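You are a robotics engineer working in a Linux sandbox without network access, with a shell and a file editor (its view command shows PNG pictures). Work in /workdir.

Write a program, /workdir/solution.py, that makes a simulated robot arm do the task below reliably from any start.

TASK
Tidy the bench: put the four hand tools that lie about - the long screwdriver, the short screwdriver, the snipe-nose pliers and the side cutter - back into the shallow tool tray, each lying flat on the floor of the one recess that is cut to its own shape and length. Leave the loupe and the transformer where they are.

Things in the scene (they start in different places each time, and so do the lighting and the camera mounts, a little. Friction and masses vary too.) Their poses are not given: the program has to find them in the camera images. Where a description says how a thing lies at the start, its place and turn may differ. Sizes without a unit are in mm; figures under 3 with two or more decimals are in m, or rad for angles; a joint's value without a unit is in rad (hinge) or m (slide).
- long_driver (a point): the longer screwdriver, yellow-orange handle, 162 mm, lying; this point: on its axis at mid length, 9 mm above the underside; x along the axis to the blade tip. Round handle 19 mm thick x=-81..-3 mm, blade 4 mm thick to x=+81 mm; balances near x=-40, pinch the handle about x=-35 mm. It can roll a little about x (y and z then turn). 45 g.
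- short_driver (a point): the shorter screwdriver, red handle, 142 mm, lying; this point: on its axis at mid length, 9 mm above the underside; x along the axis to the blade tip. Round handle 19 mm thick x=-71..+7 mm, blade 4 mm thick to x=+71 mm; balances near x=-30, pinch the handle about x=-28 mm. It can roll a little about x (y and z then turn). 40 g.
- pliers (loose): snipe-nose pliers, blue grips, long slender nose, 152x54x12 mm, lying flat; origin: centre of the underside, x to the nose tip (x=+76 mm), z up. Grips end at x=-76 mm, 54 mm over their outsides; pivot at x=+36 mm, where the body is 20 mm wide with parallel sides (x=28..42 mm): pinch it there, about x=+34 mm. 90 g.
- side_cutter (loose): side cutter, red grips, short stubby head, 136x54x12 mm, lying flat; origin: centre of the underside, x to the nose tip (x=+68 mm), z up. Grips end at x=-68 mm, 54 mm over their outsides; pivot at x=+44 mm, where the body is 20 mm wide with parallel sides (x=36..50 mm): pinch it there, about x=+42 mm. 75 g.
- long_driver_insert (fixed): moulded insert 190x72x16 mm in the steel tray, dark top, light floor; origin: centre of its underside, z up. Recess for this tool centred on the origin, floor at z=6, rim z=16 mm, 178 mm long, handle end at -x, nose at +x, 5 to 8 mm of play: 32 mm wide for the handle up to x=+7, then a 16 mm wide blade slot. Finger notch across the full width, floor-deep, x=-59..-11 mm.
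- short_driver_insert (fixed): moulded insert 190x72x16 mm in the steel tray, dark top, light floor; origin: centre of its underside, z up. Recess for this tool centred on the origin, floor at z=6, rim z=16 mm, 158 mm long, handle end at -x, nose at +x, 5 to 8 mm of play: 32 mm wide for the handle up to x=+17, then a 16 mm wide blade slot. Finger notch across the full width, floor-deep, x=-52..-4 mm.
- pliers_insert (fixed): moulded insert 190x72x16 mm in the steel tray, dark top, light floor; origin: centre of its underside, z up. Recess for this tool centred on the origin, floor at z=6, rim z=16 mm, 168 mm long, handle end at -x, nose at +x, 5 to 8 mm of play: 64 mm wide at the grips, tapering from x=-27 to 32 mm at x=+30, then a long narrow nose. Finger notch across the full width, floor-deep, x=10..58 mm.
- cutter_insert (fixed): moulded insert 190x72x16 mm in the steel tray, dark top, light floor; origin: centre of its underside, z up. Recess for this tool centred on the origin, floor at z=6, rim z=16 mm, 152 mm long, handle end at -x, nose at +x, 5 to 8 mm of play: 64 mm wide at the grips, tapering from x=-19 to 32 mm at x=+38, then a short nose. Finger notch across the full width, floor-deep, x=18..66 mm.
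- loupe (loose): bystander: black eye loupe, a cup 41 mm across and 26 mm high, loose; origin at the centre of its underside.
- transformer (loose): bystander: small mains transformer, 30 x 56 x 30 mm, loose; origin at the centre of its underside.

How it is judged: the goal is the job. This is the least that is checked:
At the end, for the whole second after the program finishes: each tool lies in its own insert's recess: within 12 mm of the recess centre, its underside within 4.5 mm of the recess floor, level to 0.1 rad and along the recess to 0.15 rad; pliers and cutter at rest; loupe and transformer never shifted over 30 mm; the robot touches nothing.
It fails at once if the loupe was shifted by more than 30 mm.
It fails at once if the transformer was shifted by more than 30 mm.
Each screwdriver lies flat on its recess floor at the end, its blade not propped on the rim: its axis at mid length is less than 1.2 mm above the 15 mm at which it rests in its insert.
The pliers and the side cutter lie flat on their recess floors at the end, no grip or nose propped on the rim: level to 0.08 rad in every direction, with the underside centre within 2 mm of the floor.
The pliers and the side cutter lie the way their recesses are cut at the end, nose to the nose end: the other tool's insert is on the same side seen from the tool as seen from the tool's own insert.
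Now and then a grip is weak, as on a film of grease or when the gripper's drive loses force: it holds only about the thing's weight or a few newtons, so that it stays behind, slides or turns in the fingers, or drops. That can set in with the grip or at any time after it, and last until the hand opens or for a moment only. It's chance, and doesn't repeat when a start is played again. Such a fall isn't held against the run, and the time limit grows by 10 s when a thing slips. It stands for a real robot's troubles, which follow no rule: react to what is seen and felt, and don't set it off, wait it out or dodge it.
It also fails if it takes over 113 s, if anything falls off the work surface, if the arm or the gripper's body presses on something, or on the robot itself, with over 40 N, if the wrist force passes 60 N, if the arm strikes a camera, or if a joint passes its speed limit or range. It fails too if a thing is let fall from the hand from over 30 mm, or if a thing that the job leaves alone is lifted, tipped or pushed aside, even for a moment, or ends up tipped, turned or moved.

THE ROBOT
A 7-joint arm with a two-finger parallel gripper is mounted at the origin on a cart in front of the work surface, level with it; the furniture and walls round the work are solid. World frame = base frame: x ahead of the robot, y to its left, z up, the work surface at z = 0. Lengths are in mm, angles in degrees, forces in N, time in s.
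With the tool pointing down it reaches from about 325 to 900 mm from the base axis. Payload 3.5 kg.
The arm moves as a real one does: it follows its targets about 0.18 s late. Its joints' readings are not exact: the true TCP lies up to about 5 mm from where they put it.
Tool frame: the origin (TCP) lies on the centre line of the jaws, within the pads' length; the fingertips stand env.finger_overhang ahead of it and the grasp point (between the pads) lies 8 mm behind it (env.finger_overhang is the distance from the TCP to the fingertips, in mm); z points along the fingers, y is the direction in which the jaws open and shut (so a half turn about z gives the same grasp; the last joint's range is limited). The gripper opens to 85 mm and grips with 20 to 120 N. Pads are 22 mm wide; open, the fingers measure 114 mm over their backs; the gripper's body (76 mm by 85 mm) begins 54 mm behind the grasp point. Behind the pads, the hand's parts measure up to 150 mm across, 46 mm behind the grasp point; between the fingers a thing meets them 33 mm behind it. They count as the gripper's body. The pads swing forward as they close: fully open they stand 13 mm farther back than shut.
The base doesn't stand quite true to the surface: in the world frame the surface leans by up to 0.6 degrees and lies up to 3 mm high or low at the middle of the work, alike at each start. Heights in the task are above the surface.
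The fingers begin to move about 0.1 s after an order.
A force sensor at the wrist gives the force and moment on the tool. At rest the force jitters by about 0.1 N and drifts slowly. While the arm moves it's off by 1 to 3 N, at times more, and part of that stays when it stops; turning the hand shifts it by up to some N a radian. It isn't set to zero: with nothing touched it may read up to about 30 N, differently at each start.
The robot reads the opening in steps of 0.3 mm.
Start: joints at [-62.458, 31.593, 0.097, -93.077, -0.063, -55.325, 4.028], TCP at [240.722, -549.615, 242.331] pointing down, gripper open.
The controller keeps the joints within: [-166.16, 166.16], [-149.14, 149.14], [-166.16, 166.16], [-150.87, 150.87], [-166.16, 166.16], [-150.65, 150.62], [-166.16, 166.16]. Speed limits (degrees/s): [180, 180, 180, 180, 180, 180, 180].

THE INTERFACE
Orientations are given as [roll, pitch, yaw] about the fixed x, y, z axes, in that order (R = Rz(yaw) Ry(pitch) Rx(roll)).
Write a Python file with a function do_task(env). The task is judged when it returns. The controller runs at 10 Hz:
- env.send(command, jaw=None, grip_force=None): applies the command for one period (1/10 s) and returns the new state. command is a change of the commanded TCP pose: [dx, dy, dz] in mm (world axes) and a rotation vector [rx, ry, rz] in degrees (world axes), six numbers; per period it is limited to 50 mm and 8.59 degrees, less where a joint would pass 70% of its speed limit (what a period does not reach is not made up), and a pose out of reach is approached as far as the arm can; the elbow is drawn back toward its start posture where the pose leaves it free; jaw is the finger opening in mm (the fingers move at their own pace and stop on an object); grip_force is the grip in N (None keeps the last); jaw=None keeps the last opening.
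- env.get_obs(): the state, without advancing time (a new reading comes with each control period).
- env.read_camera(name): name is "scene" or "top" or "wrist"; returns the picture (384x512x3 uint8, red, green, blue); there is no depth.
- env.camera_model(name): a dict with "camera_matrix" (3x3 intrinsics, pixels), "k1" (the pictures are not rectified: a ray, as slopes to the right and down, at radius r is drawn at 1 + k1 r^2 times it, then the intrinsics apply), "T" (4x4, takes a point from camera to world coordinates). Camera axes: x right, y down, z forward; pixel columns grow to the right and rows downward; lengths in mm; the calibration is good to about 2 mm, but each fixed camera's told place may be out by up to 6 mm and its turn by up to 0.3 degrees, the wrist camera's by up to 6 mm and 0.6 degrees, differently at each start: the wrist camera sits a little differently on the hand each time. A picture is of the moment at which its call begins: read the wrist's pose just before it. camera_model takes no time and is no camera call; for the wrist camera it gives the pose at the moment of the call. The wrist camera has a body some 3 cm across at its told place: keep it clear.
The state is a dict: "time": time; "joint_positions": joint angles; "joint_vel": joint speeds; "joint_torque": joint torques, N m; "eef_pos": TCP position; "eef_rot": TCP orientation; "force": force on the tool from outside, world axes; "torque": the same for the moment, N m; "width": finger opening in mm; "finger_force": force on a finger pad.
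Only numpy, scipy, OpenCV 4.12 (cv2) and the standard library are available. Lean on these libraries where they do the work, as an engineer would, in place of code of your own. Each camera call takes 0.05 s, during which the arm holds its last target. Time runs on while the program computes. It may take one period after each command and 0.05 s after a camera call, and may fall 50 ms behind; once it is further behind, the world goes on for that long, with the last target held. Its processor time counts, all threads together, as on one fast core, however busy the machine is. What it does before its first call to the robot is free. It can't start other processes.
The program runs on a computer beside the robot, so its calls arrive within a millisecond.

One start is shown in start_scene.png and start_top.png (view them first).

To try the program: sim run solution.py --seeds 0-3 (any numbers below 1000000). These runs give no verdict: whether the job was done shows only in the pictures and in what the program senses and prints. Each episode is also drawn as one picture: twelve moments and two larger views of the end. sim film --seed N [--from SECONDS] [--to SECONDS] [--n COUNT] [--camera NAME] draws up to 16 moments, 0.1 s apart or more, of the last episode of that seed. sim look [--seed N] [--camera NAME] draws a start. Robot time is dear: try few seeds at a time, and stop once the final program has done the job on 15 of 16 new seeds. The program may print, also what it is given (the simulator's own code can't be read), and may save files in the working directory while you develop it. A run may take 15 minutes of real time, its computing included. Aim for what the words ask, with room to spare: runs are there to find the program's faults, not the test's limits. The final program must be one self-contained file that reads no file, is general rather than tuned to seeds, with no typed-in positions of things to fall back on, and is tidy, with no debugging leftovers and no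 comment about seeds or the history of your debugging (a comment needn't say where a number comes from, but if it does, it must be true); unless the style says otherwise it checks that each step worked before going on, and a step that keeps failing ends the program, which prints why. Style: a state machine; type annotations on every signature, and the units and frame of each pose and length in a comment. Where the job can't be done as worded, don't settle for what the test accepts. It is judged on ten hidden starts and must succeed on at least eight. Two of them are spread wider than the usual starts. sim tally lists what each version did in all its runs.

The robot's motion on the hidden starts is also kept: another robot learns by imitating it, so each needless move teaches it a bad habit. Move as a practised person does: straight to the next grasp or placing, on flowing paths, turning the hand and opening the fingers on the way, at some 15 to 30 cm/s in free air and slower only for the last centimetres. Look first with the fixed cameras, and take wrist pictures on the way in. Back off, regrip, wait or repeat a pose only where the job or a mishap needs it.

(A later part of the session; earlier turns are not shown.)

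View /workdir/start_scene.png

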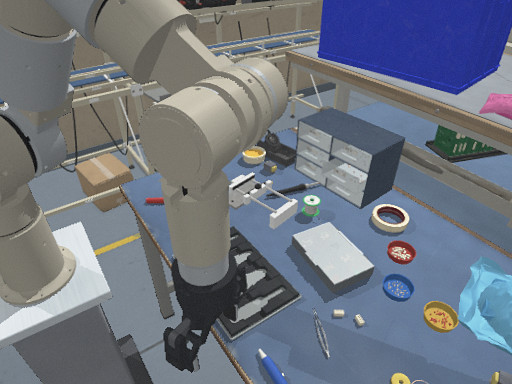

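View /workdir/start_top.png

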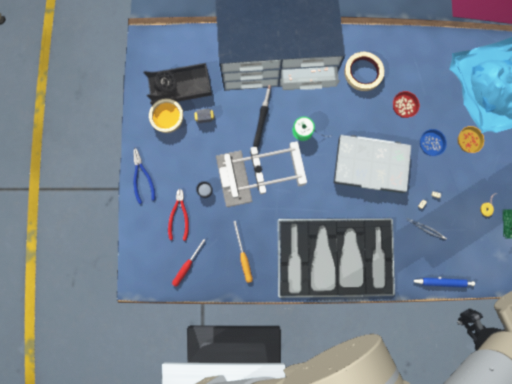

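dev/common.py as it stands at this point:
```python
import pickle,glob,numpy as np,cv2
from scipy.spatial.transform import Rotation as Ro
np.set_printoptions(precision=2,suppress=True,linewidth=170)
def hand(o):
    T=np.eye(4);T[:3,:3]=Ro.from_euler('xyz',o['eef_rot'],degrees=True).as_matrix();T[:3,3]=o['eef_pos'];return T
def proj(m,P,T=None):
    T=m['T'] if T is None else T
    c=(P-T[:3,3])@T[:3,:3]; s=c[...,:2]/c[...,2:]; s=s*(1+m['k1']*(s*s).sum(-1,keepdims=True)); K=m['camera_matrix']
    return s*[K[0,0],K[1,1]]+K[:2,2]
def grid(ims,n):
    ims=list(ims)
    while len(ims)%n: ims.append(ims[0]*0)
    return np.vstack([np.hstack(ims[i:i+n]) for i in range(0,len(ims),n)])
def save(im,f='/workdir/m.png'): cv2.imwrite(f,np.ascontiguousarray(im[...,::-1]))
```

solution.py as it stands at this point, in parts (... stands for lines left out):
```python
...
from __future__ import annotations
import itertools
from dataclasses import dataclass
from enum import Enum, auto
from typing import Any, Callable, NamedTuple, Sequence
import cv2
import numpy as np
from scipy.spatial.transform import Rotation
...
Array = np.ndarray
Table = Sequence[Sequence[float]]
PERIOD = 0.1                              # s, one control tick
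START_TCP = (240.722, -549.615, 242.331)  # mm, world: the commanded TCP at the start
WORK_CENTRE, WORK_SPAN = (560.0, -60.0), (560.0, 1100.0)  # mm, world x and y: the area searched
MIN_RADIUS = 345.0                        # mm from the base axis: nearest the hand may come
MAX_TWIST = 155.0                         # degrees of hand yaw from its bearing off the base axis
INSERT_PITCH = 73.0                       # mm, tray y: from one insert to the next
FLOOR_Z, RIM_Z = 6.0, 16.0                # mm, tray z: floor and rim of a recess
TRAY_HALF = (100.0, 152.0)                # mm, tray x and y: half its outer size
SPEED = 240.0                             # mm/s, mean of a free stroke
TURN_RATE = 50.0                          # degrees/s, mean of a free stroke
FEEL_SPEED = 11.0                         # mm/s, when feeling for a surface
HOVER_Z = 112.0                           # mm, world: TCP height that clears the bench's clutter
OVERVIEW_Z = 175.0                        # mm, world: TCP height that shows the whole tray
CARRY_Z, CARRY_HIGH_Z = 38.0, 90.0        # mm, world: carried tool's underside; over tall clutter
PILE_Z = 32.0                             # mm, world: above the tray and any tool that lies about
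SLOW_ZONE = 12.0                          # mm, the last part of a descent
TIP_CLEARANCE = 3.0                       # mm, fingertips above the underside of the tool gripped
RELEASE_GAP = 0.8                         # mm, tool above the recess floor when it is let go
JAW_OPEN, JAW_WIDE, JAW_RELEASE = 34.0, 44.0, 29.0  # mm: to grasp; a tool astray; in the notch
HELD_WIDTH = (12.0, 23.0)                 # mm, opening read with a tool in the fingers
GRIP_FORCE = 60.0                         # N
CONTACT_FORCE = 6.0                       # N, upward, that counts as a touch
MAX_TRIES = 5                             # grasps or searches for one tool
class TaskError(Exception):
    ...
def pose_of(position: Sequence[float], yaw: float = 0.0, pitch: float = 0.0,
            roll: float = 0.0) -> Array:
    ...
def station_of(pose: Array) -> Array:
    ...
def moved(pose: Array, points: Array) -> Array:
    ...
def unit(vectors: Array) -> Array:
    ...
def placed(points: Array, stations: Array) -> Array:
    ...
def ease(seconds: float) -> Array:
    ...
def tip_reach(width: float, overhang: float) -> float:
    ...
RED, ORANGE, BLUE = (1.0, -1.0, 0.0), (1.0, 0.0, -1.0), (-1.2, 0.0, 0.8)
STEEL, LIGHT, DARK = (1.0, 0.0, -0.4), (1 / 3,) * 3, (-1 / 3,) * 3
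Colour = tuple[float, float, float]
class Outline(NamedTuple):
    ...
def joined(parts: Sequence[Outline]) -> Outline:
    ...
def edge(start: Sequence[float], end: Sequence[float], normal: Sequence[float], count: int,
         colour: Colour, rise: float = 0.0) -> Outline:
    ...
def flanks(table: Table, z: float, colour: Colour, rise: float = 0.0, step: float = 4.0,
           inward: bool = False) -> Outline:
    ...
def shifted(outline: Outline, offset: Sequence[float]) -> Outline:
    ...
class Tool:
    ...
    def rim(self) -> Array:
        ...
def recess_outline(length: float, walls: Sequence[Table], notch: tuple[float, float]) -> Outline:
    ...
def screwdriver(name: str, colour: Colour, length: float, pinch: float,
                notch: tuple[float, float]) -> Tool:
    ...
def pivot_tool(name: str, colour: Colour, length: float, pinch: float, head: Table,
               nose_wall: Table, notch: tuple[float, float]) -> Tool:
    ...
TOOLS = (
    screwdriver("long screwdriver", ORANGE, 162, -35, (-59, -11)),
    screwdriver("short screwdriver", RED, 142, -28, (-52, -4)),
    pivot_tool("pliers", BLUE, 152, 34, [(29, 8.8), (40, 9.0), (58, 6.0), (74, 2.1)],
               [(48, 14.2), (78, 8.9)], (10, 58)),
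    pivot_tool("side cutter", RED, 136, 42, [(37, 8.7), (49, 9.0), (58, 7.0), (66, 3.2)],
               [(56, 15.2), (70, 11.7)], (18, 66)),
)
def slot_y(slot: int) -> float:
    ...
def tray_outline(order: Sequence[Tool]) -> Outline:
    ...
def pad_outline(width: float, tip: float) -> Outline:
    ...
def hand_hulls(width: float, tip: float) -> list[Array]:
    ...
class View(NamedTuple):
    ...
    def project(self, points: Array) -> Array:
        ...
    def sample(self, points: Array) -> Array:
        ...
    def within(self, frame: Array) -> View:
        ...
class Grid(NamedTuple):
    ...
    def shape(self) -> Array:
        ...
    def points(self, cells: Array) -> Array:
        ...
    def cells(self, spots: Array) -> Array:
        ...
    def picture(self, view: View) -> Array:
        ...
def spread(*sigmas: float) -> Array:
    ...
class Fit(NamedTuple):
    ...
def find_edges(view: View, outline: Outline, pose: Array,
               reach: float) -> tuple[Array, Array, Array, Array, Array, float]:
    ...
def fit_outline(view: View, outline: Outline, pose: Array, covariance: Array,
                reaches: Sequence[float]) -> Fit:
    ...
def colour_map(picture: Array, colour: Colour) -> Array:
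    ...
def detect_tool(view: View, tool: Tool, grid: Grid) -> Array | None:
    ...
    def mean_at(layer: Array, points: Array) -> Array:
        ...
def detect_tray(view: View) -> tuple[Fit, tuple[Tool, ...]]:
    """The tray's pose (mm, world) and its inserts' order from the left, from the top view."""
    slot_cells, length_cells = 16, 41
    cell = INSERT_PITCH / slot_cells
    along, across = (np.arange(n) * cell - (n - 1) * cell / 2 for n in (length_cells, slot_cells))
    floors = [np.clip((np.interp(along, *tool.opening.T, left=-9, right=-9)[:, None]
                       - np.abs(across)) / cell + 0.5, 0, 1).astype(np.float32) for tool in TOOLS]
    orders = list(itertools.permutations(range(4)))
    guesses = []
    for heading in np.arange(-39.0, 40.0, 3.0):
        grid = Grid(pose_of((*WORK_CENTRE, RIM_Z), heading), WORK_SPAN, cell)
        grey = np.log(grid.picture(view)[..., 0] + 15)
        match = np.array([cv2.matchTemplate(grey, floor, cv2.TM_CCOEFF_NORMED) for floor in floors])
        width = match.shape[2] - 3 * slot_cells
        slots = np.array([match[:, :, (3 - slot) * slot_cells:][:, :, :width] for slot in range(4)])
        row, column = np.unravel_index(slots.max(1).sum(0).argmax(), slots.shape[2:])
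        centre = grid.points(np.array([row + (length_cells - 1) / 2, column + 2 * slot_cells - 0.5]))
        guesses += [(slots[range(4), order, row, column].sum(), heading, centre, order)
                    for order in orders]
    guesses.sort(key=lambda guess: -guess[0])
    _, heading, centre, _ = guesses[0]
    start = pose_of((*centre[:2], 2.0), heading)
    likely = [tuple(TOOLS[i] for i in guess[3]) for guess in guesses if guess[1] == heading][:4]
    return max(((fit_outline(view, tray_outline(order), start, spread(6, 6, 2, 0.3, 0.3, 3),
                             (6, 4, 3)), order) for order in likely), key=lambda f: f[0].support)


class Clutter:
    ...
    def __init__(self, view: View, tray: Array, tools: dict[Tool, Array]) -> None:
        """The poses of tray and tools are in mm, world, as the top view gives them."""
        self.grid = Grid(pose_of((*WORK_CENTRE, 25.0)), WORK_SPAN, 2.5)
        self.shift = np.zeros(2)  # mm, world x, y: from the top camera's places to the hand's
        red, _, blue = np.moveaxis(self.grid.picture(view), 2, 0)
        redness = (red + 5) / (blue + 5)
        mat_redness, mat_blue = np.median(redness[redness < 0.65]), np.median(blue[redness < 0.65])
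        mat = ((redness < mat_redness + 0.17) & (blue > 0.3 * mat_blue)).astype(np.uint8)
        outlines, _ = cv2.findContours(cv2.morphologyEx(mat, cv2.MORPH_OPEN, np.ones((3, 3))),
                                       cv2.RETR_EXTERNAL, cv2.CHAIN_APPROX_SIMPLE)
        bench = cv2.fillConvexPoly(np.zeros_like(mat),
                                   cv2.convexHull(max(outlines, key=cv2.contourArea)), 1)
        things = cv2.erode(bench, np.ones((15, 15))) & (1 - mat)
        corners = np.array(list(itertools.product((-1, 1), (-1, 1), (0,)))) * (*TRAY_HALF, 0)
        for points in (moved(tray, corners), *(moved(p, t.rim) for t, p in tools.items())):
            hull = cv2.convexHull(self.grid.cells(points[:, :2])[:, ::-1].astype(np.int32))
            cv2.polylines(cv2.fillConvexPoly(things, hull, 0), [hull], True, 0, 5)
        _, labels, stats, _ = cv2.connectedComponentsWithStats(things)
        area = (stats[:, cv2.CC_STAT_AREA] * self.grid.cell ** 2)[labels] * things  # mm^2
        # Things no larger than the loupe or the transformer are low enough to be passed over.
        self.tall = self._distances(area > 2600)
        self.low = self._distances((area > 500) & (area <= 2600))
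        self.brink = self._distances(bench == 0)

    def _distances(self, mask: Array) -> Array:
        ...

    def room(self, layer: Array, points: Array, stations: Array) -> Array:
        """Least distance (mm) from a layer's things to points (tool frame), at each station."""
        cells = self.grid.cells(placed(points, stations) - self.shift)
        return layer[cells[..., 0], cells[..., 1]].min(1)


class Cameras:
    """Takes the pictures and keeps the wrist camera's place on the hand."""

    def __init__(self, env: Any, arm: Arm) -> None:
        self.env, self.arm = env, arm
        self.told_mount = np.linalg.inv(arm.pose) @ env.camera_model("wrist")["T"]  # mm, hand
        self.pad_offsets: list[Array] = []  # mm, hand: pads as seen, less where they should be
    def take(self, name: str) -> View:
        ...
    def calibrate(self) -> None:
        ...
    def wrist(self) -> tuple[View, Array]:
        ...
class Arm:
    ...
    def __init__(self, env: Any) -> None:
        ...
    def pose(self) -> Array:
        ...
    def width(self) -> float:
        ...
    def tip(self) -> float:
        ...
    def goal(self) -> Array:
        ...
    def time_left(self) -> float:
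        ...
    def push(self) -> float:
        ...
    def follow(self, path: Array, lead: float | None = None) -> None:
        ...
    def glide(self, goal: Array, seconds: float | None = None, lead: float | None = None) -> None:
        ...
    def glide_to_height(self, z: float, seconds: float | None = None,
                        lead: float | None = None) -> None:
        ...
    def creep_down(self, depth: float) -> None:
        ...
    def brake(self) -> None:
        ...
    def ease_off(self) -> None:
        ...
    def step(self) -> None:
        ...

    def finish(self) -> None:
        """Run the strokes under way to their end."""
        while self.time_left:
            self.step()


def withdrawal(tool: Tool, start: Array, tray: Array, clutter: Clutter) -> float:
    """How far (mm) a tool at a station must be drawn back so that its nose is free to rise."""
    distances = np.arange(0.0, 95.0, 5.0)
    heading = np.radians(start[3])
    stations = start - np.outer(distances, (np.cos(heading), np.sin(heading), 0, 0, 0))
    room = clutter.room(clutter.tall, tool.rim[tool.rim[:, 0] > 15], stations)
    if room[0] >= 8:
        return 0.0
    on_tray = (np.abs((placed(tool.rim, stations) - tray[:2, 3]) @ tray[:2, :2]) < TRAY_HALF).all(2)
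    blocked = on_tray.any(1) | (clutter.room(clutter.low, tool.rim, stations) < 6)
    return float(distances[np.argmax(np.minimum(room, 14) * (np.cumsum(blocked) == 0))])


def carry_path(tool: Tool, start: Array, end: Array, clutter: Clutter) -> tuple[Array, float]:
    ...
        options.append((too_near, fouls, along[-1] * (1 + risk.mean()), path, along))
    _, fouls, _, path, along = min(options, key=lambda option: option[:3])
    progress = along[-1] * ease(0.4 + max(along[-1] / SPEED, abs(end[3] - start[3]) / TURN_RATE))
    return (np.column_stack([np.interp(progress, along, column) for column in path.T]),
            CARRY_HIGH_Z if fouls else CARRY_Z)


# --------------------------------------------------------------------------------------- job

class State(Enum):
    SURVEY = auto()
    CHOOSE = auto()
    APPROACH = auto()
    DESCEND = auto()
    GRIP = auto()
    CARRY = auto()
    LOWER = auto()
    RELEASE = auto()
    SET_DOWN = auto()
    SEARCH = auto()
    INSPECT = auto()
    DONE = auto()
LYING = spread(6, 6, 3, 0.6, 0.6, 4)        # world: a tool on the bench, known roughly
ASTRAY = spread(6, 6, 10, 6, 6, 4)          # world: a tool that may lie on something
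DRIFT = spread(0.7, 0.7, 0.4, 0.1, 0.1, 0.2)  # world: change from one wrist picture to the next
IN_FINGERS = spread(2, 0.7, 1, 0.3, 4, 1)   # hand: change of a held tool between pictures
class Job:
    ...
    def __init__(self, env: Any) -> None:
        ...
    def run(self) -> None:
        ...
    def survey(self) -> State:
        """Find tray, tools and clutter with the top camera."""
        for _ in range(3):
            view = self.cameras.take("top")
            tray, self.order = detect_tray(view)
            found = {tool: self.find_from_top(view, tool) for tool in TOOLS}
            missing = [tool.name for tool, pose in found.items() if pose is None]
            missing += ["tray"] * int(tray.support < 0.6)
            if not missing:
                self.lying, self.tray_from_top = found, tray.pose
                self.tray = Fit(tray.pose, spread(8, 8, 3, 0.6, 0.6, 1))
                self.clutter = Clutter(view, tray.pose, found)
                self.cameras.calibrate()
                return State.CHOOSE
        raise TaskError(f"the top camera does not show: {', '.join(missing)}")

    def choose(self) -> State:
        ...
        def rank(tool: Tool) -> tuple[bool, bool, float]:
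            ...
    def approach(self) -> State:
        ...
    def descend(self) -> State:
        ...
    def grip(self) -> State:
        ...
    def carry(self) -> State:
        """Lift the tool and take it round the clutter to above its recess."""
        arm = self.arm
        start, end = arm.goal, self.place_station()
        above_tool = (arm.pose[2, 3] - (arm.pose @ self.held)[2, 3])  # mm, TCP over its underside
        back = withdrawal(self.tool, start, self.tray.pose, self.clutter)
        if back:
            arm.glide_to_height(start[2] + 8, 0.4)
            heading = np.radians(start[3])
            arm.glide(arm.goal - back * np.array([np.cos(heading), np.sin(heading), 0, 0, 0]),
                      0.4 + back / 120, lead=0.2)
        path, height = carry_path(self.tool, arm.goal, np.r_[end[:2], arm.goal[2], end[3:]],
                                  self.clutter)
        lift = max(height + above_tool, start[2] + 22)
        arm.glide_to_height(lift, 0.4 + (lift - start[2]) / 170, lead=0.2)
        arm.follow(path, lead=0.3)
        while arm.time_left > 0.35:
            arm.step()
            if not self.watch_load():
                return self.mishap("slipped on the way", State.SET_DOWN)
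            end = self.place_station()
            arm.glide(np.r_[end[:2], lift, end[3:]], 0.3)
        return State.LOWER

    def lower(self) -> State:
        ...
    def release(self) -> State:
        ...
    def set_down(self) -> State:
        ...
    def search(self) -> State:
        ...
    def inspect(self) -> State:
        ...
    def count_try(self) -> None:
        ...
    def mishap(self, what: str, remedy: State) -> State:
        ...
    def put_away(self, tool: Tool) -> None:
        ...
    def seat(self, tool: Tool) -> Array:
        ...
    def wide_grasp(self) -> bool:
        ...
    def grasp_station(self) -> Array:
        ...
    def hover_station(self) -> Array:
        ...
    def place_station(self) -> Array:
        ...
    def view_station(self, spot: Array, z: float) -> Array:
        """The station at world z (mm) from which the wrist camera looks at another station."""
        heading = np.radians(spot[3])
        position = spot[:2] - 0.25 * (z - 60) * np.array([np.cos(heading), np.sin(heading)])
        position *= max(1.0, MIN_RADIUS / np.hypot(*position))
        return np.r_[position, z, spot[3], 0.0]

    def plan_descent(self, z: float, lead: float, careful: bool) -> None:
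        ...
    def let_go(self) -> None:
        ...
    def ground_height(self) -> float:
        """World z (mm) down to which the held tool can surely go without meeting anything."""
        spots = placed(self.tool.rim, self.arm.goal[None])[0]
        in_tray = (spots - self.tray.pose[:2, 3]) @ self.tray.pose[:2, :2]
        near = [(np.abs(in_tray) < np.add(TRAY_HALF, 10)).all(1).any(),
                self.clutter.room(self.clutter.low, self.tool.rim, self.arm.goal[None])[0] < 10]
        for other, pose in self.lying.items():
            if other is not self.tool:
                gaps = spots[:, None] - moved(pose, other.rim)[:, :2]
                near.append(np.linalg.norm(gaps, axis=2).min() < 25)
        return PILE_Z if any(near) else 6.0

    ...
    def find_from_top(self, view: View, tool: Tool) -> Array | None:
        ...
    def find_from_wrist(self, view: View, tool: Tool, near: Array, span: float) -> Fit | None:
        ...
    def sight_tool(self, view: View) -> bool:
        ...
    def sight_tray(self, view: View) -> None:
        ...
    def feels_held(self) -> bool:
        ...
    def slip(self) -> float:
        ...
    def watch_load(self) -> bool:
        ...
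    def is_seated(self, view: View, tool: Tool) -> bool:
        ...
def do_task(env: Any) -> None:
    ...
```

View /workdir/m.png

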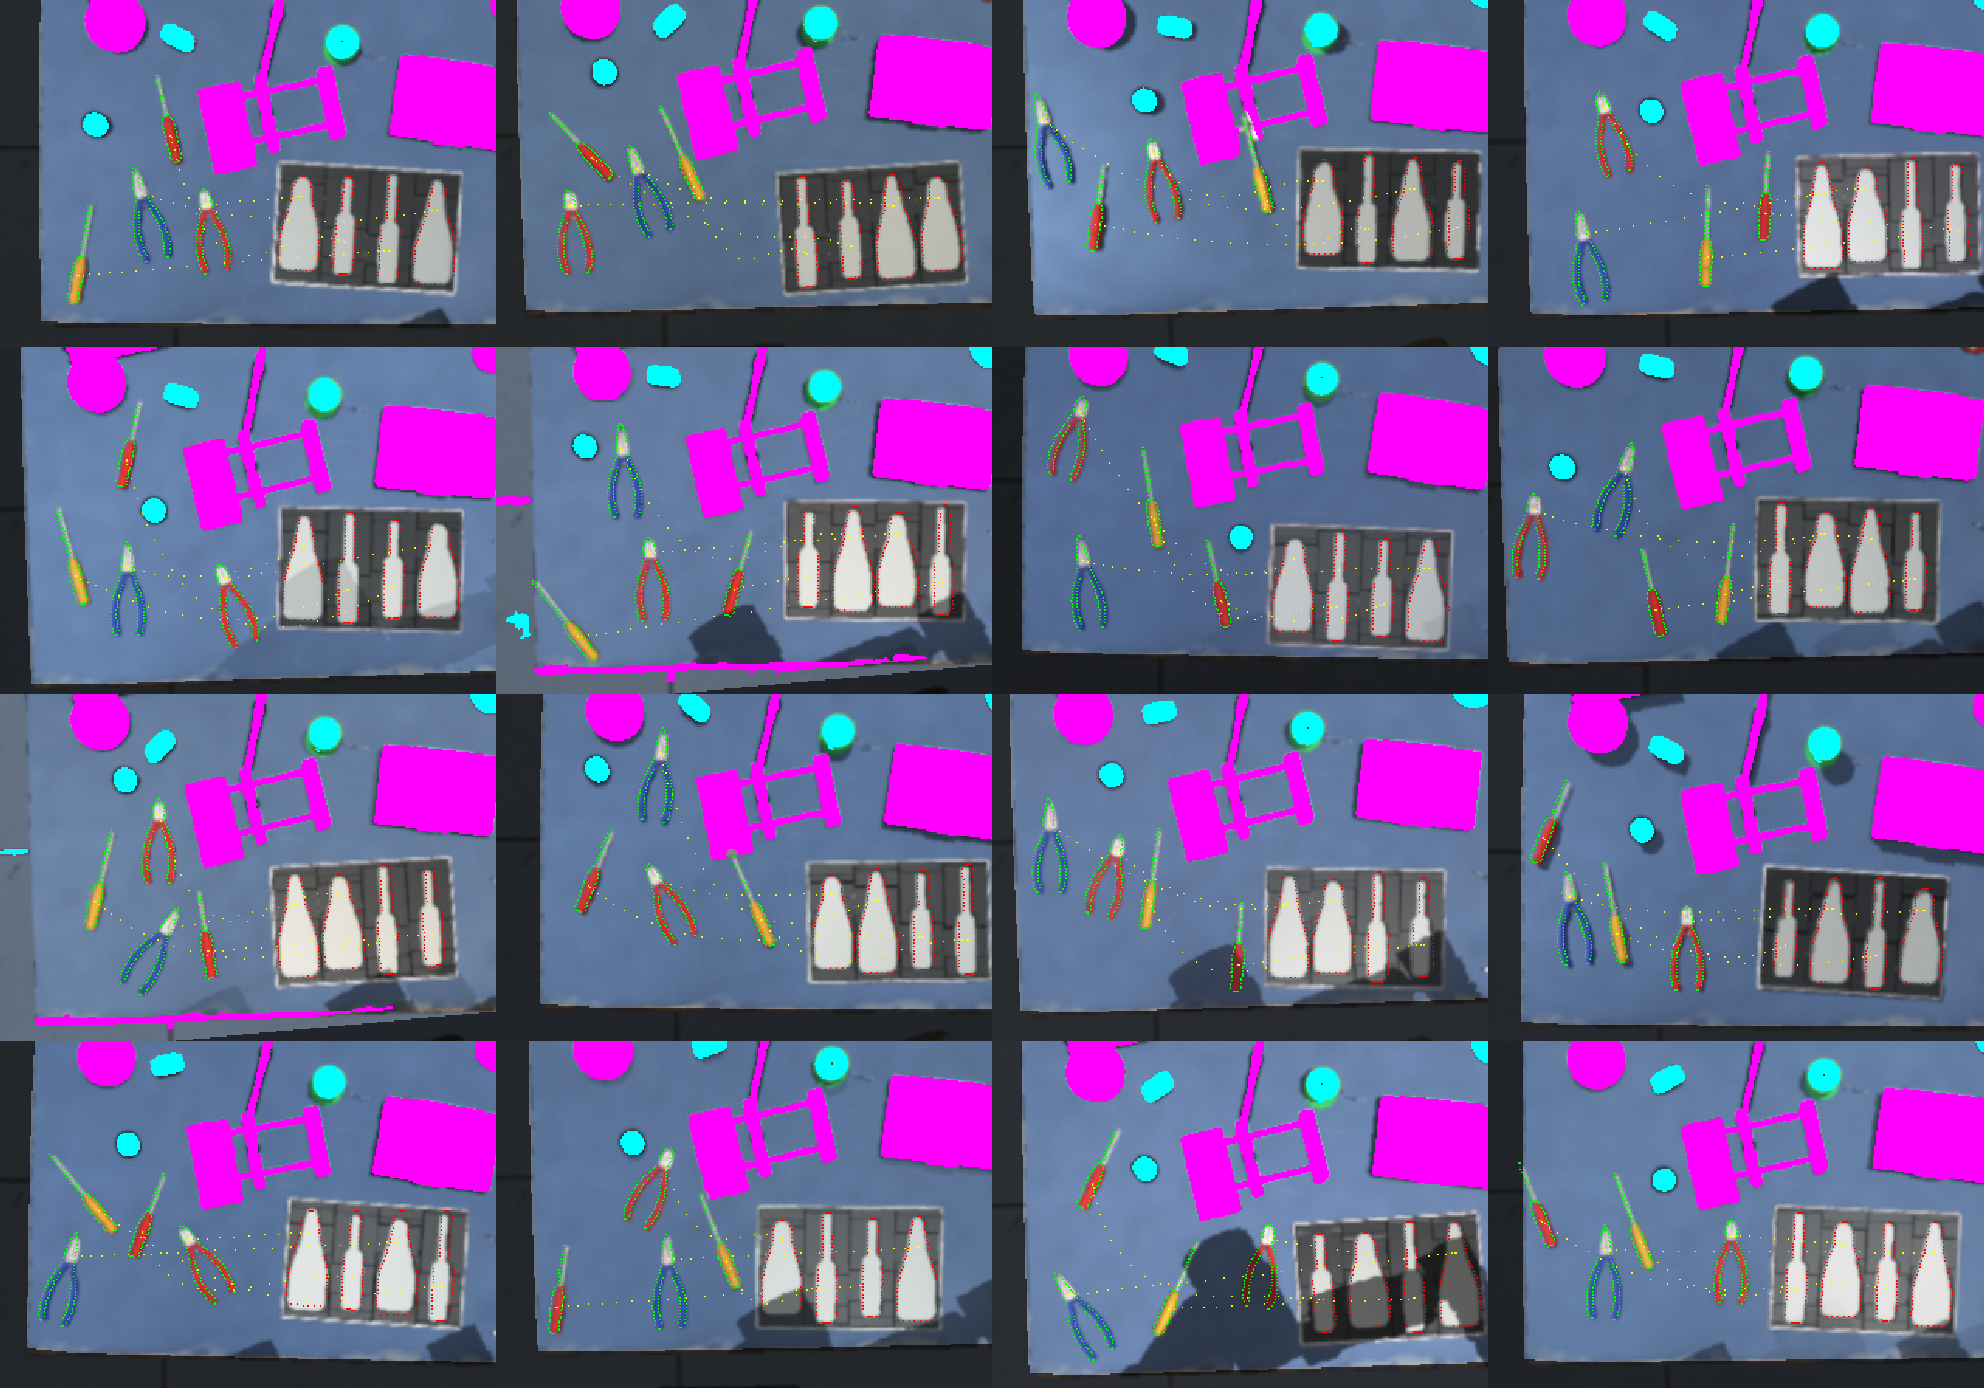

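```bash
cd /workdir; python3 - <<'E'
s=open('solution.py').read()
def rep(a,b,n=1):
    global s
    assert s.count(a)>=1,a
    s=s.replace(a,b)
a=s.index('        mat = ((redness <'); b=s.index('class Cameras')
s=s[:a]+'''        plain_mat = cv2.morphologyEx((redness < mat_redness + 0.1).astype(np.uint8),
                                     cv2.MORPH_OPEN, np.ones((5, 5)))
        outlines, _ = cv2.findContours(plain_mat, cv2.RETR_EXTERNAL, cv2.CHAIN_APPROX_SIMPLE)
        bench = cv2.fillConvexPoly(np.zeros_like(plain_mat),
                                   cv2.convexHull(max(outlines, key=cv2.contourArea)), 1)
        things = cv2.erode(bench, np.ones((19, 19))) & ((redness > mat_redness + 0.17)
                                                        | (blue < 0.3 * mat_blue))
        corners = np.array(list(itertools.product((-1, 1), (-1, 1), (0,)))) * (*TRAY_HALF, 0)
        covered = [(moved(tray, corners), 5)]
        for tool, pose in tools.items():
            painted = (tool.outline.colour == tool.colour).all(1)
            covered += [(moved(pose, tool.rim[part]), 3) for part in (painted, ~painted)]
        for points, border in covered:
            hull = cv2.convexHull(self.grid.cells(points[:, :2])[:, ::-1].astype(np.int32))
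            cv2.polylines(cv2.fillConvexPoly(things, hull, 0), [hull], True, 0, border)
        _, labels, stats, _ = cv2.connectedComponentsWithStats(things)
        area = (stats[:, cv2.CC_STAT_AREA] * self.grid.cell ** 2)[labels] * things  # mm^2
        # Things no larger than the loupe or the transformer are low enough to be passed over.
        # Closing the tall ones restores a rail where it crosses a tool.
        tall = cv2.morphologyEx((area > 2600).astype(np.uint8), cv2.MORPH_CLOSE, np.ones((11, 11)))
        free = (tall == 0, (area < 500) | (area > 2600), bench > 0)
        self.distances = self.grid.cell * np.array([
            np.minimum(cv2.distanceTransform(mask.astype(np.uint8), cv2.DIST_L2, 3), 100)
            for mask in free])

    def room(self, points: Array, stations: Array) -> Array:
        """Least distances (mm) of points (tool frame) at each station: (3, stations).

        The rows are for tall things, low things and the edge of the bench.
        """
        cells = self.grid.cells(placed(points, stations) - self.shift)
        return self.distances[:, cells[..., 0], cells[..., 1]].min(2)


'''+s[b:]
a=s.index('def withdrawal'); b=s.index('# --------------------------------------------------------------------------------------- job')
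s=s[:a]+'''def backward(station: Array) -> Array:
    """The change of a station that draws a tool 1 mm back along its length."""
    yaw = np.radians(station[3])
    return np.array([-np.cos(yaw), -np.sin(yaw), 0, 0, 0])


def over_tray(tool: Tool, stations: Array, tray: Array, margin: float) -> Array:
    """For each station, whether the tool comes within margin (mm) of the tray (pose, world)."""
    spots = (placed(tool.rim, stations) - tray[:2, 3]) @ tray[:2, :2]
    return (np.abs(spots) < np.add(TRAY_HALF, margin)).all(2).any(1)


def withdrawal(tool: Tool, start: Array, tray: Array, clutter: Clutter) -> float:
    """How far (mm) a tool at a station must be drawn back so that its nose is free to rise."""
    distances = np.arange(0.0, 105.0, 5.0)
    stations = start + np.outer(distances, backward(start))
    room = clutter.room(tool.rim[tool.rim[:, 0] > 15], stations)[0]
    if room[0] >= 8:
        return 0.0
    blocked = over_tray(tool, stations, tray, 0) | (clutter.room(tool.rim, stations)[1] < 6)
    return float(distances[np.argmax(np.minimum(room, 12) * (np.cumsum(blocked) == 0))])


def carry_path(tool: Tool, start: Array, end: Array, clutter: Clutter) -> tuple[Array, float]:
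    """Stations of a level curve that takes a tool round the clutter, and the height to use.

    The height is the tool's underside (mm, world z).  The curve also keeps the tool over the
    bench and, where a small detour will do, away from the bystanders, in case it should fall.
    """
    fingers = list(itertools.product((-11, 11), (-26, 26), (0,)))
    body = np.vstack([tool.rim[::5], tool.rim[-1:], fingers])
    u, chord, back = np.linspace(0, 1, 31)[:, None], end - start, backward(end)
    level_chord = chord * (1, 1, 0, 0, 0)
    bends = [(back * first - level_chord * late, back * second - level_chord * late)
             for first, second, late in itertools.product(range(0, 250, 40), range(0, 200, 45),
                                                          (0.0, 0.2, 0.4))]
    paths = np.array([start + chord * u + 3 * u * (1 - u) * ((1 - u) * first + u * second)
                      for first, second in bends])
    tall, low, brink = clutter.room(body, paths.reshape(-1, 5)).reshape(3, len(paths), -1)
    along = np.cumsum(np.linalg.norm(np.diff(paths[..., :2], axis=1, prepend=paths[:, :1, :2]),
                                     axis=2) + 1e-6, axis=1)
    risk = (0.1 * np.maximum(22 - tall, 0) + 0.08 * np.maximum(15 - low, 0)
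            + 0.15 * np.maximum(15 - brink, 0))
    fouls = tall.min(1) < min(12.0, tall[0, 0] - 1, tall[0, -1] - 1)
    too_near = np.hypot(paths[..., 0], paths[..., 1]).min(1) < MIN_RADIUS
    best = np.lexsort((along[:, -1] * (1 + risk.mean(1)), fouls, too_near))[0]
    length = along[best, -1]
    progress = length * ease(0.4 + max(length / SPEED, abs(chord[3]) / TURN_RATE))
    return (np.column_stack([np.interp(progress, along[best], column) for column in paths[best].T]),
            CARRY_HIGH_Z if fouls[best] else CARRY_Z)


'''+s[b:]
rep('''            heading = np.radians(start[3])
            arm.glide(arm.goal - back * np.array([np.cos(heading), np.sin(heading), 0, 0, 0]),
                      0.4 + back / 120, lead=0.2)
''','''            arm.glide(arm.goal + back * backward(start), 0.4 + back / 120, lead=0.2)
''')
rep('''        heading = np.radians(spot[3])
        position = spot[:2] - 0.25 * (z - 60) * np.array([np.cos(heading), np.sin(heading)])
''','''        position = (spot + 0.25 * (z - 60) * backward(spot))[:2]
''')
rep('''        spots = placed(self.tool.rim, self.arm.goal[None])[0]
        in_tray = (spots - self.tray.pose[:2, 3]) @ self.tray.pose[:2, :2]
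        near = [(np.abs(in_tray) < np.add(TRAY_HALF, 10)).all(1).any(),
                self.clutter.room(self.clutter.low, self.tool.rim, self.arm.goal[None])[0] < 10]
''','''        stations = self.arm.goal[None]
        spots = placed(self.tool.rim, stations)[0]
        near = [over_tray(self.tool, stations, self.tray.pose, 10)[0],
                self.clutter.room(self.tool.rim, stations)[1, 0] < 10]
''')
rep("spread(6, 6, 2, 0.3, 0.3, 3),\n                             (6, 4, 3))","spread(6, 6, 10, 0.3, 0.3, 3),\n                             (8, 6, 4, 3))")
rep("self.tray = Fit(tray.pose, spread(8, 8, 3, 0.6, 0.6, 1))","self.tray = Fit(tray.pose, spread(8, 8, 6, 0.6, 0.6, 1))")
open('solution.py','w').write(s)
E
sed -i 's/C.tall==0/C.distances[0]==0/;s/C.low==0/C.distances[1]==0/;s/C.brink==0/C.distances[2]==0/' dev/t_top.py
python3 dev/t_top.py 0 30 && python3 dev/t_top.py 0 16 >/dev/null
cat > dev/harness.py <<'E'
"""Runs solution.py unchanged, recording what it sees and decides."""
import sys,time,pickle,types,traceback,numpy as np
S=types.ModuleType('S'); sys.modules['S']=S
exec(compile(open('/workdir/solution.py').read(),'solution.py','exec'),S.__dict__)
np.set_printoptions(precision=1,suppress=True,linewidth=170)
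HOOK=None
def do_task(env):
    L=dict(ticks=[],pics=[],fits=[],states=[]); J={}
    class P:
        finger_overhang=env.finger_overhang
        get_obs=staticmethod(env.get_obs); camera_model=staticmethod(env.camera_model)
        def send(s,c,jaw=None,grip_force=None):
            if HOOK: jaw,grip_force=HOOK(J['j'],L['states'][-1][1],jaw,grip_force)
            o=env.send(c,jaw=jaw,grip_force=grip_force); L['ticks'].append((L['states'][-1][1],np.array(c),J['j'].arm.sent.copy(),o,J['j'].arm.free_force)); return o
        def read_camera(s,n):
            m=env.camera_model(n); o=env.get_obs(); im=env.read_camera(n); L['pics'].append((n,o,m,im,L['states'][-1][1])); return im
    f0=S.fit_outline
    def f(view,outline,pose,cov,reaches):
        r=f0(view,outline,pose,cov,reaches)
        name=next((t.name for t in S.TOOLS if t.outline is outline),'tray' if len(outline.centre)>100 else 'pads')
        L['fits'].append((len(L['pics'])-1,name,sys._getframe(1).f_code.co_name,tuple(r),view.pose,outline.centre+outline.normal*outline.radius[:,None])); return r
    S.fit_outline=f
    for st in S.State:
        n=st.name.lower()
        if hasattr(S.Job,n):
            def w(self,g=getattr(S.Job,n),n=n):
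                J['j']=self; L['states'].append((self.arm.state['time'],n,getattr(getattr(self,'tool',None),'name',''))); return g(self)
            setattr(S.Job,n,w)
    try: S.do_task(P())
    except BaseException: traceback.print_exc(file=sys.stdout)
    j=J['j']; print('pads',np.median(j.cameras.pad_offsets,axis=0),'max push',round(max(t[3]['force'][2]-t[4] for t in L['ticks']),1))
    last={}
    for i,name,fn,r,_,_ in L['fits']:
        if fn=='is_seated': last[name]=r
    for t in S.TOOLS:
        if t.name in last: print('  ',t.name,S.station_of(np.linalg.inv(j.seat(t))@last[t.name][0]),round(last[t.name][2],2))
    fn='/workdir/data/r_%d.pkl'%int(time.time()*10%1e7); pickle.dump(L,open(fn,'wb')); print(fn)
E
cat > dev/show.py <<'E'
from common import *
import sys; sys.path.insert(0,'/workdir'); import solution as S
np.set_printoptions(precision=1,suppress=True,linewidth=170)
L=pickle.load(open(sys.argv[1],'rb')); mode=sys.argv[2]; t0,t1=map(float,sys.argv[3:5]) if len(sys.argv)>4 else (0,999)
if 's' in mode: print([(round(a,1),b,c[:3]) for a,b,c in L['states']])
if 'f' in mode:
    for i,name,fn,r,vp,pts in L['fits']:
        n,o,m,im,st=L['pics'][i]
        if t0<=o['time']<=t1 and fn!='<genexpr>': print('%.2f'%o['time'],st,name[:5],fn,S.station_of(r[0]),'%.2f %.2f'%r[2:],'z=%.0f'%o['eef_pos'][2])
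if 't' in mode:
    for st,c,sent,o,ff in L['ticks']:
        if t0<=o['time']<=t1: print('%.2f'%o['time'],st,c[[0,1,2,5]],o['eef_pos'],'F%.1f w%.1f ff%.0f'%(o['force'][2]-ff,o['width'],o['finger_force']))
if 'p' in mode:
    ids=[i for i,p in enumerate(L['pics']) if t0<=p[1]['time']<=t1]; ids=ids[::int(np.ceil(len(ids)/16))]; out=[]
    for i in ids:
        n,o,m,im,st=L['pics'][i]; im=(255*(im/255.)**.75).astype(np.uint8)
        for k,name,fn,r,vp,pts in L['fits']:
            if k==i and fn!='<genexpr>':
                for u in proj(m,S.moved(r[0],pts),vp): cv2.circle(im,(int(round(u[0])),int(round(u[1]))),1 if name!='tray' else 0,(0,255,0) if name!='tray' else (255,0,255),-1)
        if n=='wrist' and 'm' in mode:
            off=np.median([f[3][0][:3,3] for f in L['fits'] if f[2]=='calibrate'],axis=0)
            for h in S.hand_hulls(o['width'],S.tip_reach(o['width'],11)): cv2.polylines(im,[cv2.convexHull(proj(m,S.moved(hand(o),h+off)).round().astype(np.int32))],True,(255,255,0))
        cv2.putText(im,'%.1f %s'%(o['time'],st),(4,16),0,.6,(255,255,0),2); out.append(im)
    save(grid(out,4))
E
sim run dev/harness.py --seeds 0
```

View /workdir/m.png

```text
0 1.0 ['si', 'sh', 'lo', 'pl'] [0.95 1.   0.98 1.  ] [(0.0, 38.0), (0.0, 38.0), (0.0, 38.0), (0.0, 38.0)] [0.28 0.23 0.03 0.01]
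1 0.99 ['lo', 'sh', 'pl', 'si'] [1.   0.86 0.98 1.  ] [(0.0, 38.0), (0.0, 38.0), (0.0, 38.0), (0.0, 38.0)] [0.23 0.17 0.03 0.01]
2 0.98 ['si', 'lo', 'pl', 'sh'] [0.82 0.88 0.97 0.98] [(60.0, 38.0), (0.0, 38.0), (0.0, 38.0), (0.0, 38.0)] [0.23 0.13 0.02 0.01]
3 1.0 ['pl', 'si', 'lo', 'sh'] [0.9  0.91 0.98 0.98] [(0.0, 38.0), (0.0, 38.0), (0.0, 38.0), (0.0, 38.0)] [0.21 0.16 0.02 0.01]
4 1.0 ['pl', 'lo', 'sh', 'si'] [1.   1.   0.98 1.  ] [(0.0, 38.0), (0.0, 90.0), (0.0, 38.0), (0.0, 38.0)] [0.22 0.13 0.02 0.01]
5 1.0 ['sh', 'pl', 'si', 'lo'] [0.85 0.89 0.96 0.98] [(0.0, 38.0), (0.0, 38.0), (0.0, 38.0), (0.0, 38.0)] [0.2  0.13 0.02 0.01]
6 1.0 ['si', 'lo', 'sh', 'pl'] [0.97 0.95 0.97 0.98] [(0.0, 38.0), (0.0, 38.0), (0.0, 38.0), (0.0, 38.0)] [0.22 0.13 0.02 0.01]
7 1.0 ['lo', 'si', 'pl', 'sh'] [0.99 1.   0.99 1.  ] [(0.0, 38.0), (0.0, 38.0), (0.0, 38.0), (0.0, 38.0)] [0.23 0.14 0.02 0.01]
8 1.0 ['pl', 'si', 'lo', 'sh'] [1.   0.98 0.96 0.98] [(0.0, 38.0), (0.0, 38.0), (0.0, 38.0), (0.0, 38.0)] [0.23 0.14 0.02 0.01]
9 0.99 ['si', 'pl', 'sh', 'lo'] [0.84 0.86 0.97 0.98] [(20.0, 38.0), (0.0, 38.0), (0.0, 90.0), (0.0, 38.0)] [0.23 0.17 0.02 0.01]
10 1.0 ['pl', 'si', 'lo', 'sh'] [0.9  0.94 0.97 0.98] [(0.0, 38.0), (0.0, 38.0), (0.0, 38.0), (0.0, 38.0)] [0.25 0.15 0.02 0.01]
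11 0.97 ['sh', 'pl', 'lo', 'si'] [0.86 0.86 0.98 1.  ] [(0.0, 38.0), (0.0, 38.0), (0.0, 38.0), (0.0, 38.0)] [0.23 0.16 0.03 0.02]
12 1.0 ['pl', 'sh', 'si', 'lo'] [0.95 1.   0.96 0.98] [(0.0, 38.0), (0.0, 38.0), (0.0, 38.0), (0.0, 38.0)] [0.22 0.14 0.02 0.01]
13 1.0 ['si', 'lo', 'sh', 'pl'] [1.   1.   0.98 1.  ] [(20.0, 38.0), (0.0, 38.0), (0.0, 38.0), (0.0, 38.0)] [0.2  0.12 0.02 0.01]
14 1.0 ['sh', 'si', 'lo', 'pl'] [1.   0.92 0.98 1.  ] [(0.0, 38.0), (0.0, 38.0), (0.0, 38.0), (0.0, 38.0)] [0.2  0.14 0.02 0.01]
15 0.99 ['lo', 'si', 'sh', 'pl'] [1.   0.85 0.98 1.  ] [(0.0, 38.0), (0.0, 38.0), (0.0, 38.0), (0.0, 38.0)] [0.2  0.12 0.02 0.01]
16 1.0 ['pl', 'sh', 'si', 'lo'] [1.   1.   0.97 0.98] [(0.0, 38.0), (0.0, 38.0), (0.0, 38.0), (0.0, 38.0)] [0.2  0.13 0.02 0.01]
17 1.0 ['pl', 'sh', 'lo', 'si'] [0.99 1.   0.98 1.  ] [(0.0, 38.0), (0.0, 38.0), (0.0, 38.0), (0.0, 38.0)] [0.21 0.14 0.02 0.01]
18 0.99 ['pl', 'si', 'lo', 'sh'] [0.89 0.97 0.96 0.98] [(0.0, 38.0), (0.0, 38.0), (0.0, 38.0), (0.0, 38.0)] [0.24 0.14 0.02 0.01]
19 1.0 ['lo', 'si', 'sh', 'pl'] [0.88 0.92 0.96 0.98] [(0.0, 38.0), (0.0, 38.0), (0.0, 38.0), (0.0, 38.0)] [0.22 0.15 0.02 0.01]
20 0.82 ['si', 'sh', 'lo', 'pl'] [0.99 0.86 0.98 1.  ] [(0.0, 38.0), (0.0, 38.0), (0.0, 38.0), (0.0, 38.0)] [0.2  0.13 0.02 0.01]
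21 0.98 ['si', 'sh', 'lo', 'pl'] [0.95 0.98 0.98 0.98] [(0.0, 38.0), (0.0, 38.0), (0.0, 38.0), (0.0, 38.0)] [0.2  0.14 0.02 0.01]
22 1.0 ['lo', 'si', 'sh', 'pl'] [0.95 0.95 0.97 0.98] [(0.0, 38.0), (0.0, 38.0), (0.0, 38.0), (0.0, 38.0)] [0.2  0.13 0.02 0.01]
23 0.97 ['si', 'pl', 'lo', 'sh'] [0.81 0.95 0.96 0.98] [(0.0, 38.0), (0.0, 38.0), (0.0, 38.0), (0.0, 38.0)] [0.2  0.15 0.02 0.01]
24 0.96 ['pl', 'lo', 'si', 'sh'] [0.93 1.   0.97 1.  ] [(0.0, 38.0), (0.0, 38.0), (0.0, 38.0), (0.0, 38.0)] [0.21 0.12 0.02 0.01]
25 0.99 ['lo', 'si', 'pl', 'sh'] [0.86 0.92 0.96 0.98] [(0.0, 38.0), (0.0, 38.0), (0.0, 38.0), (0.0, 38.0)] [0.21 0.15 0.02 0.01]
26 1.0 ['sh', 'si', 'pl', 'lo'] [0.92 0.91 0.96 0.98] [(0.0, 38.0), (0.0, 38.0), (0.0, 38.0), (0.0, 38.0)] [0.24 0.15 0.02 0.01]
27 0.99 ['si', 'pl', 'lo', 'sh'] [0.85 0.91 0.97 0.98] [(0.0, 38.0), (0.0, 38.0), (0.0, 38.0), (0.0, 38.0)] [0.24 0.16 0.02 0.01]
28 1.0 ['sh', 'lo', 'si', 'pl'] [0.92 0.94 0.98 1.  ] [(0.0, 38.0), (0.0, 38.0), (0.0, 38.0), (0.0, 38.0)] [0.24 0.18 0.03 0.01]
29 0.99 ['lo', 'si', 'sh', 'pl'] [1.   1.   0.96 0.98] [(0.0, 38.0), (0.0, 38.0), (0.0, 38.0), (0.0, 38.0)] [0.23 0.15 0.02 0.01]
seed 0: ran (36.62 s, 0.32 s of it while the program computed)
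  peaks (forces smoothed over 0.04 s; joint_speed as a share of its limit): {'wrist_N': 13.39, 'joint_speed': 0.23}
  printed:
    All four tools lie in their recesses.
    pads [-4.3  2.2 -1.5] max push 14.7
       long screwdriver [ 0.2  0.5  0.2  0.7 -0.1] 0.62
       short screwdriver [-1.1  0.6  0.4  0.  -0. ] 0.82
       pliers [-0.9 -1.  -0.2 -0.6 -0.2] 0.86
       side cutter [-2.   0.4 -0.1  0.5 -0.1] 0.84
    /workdir/data/r_2162039.pkl
seed 0 drawn, picture: /workdir/pics/film_6_0.png
1 run
```

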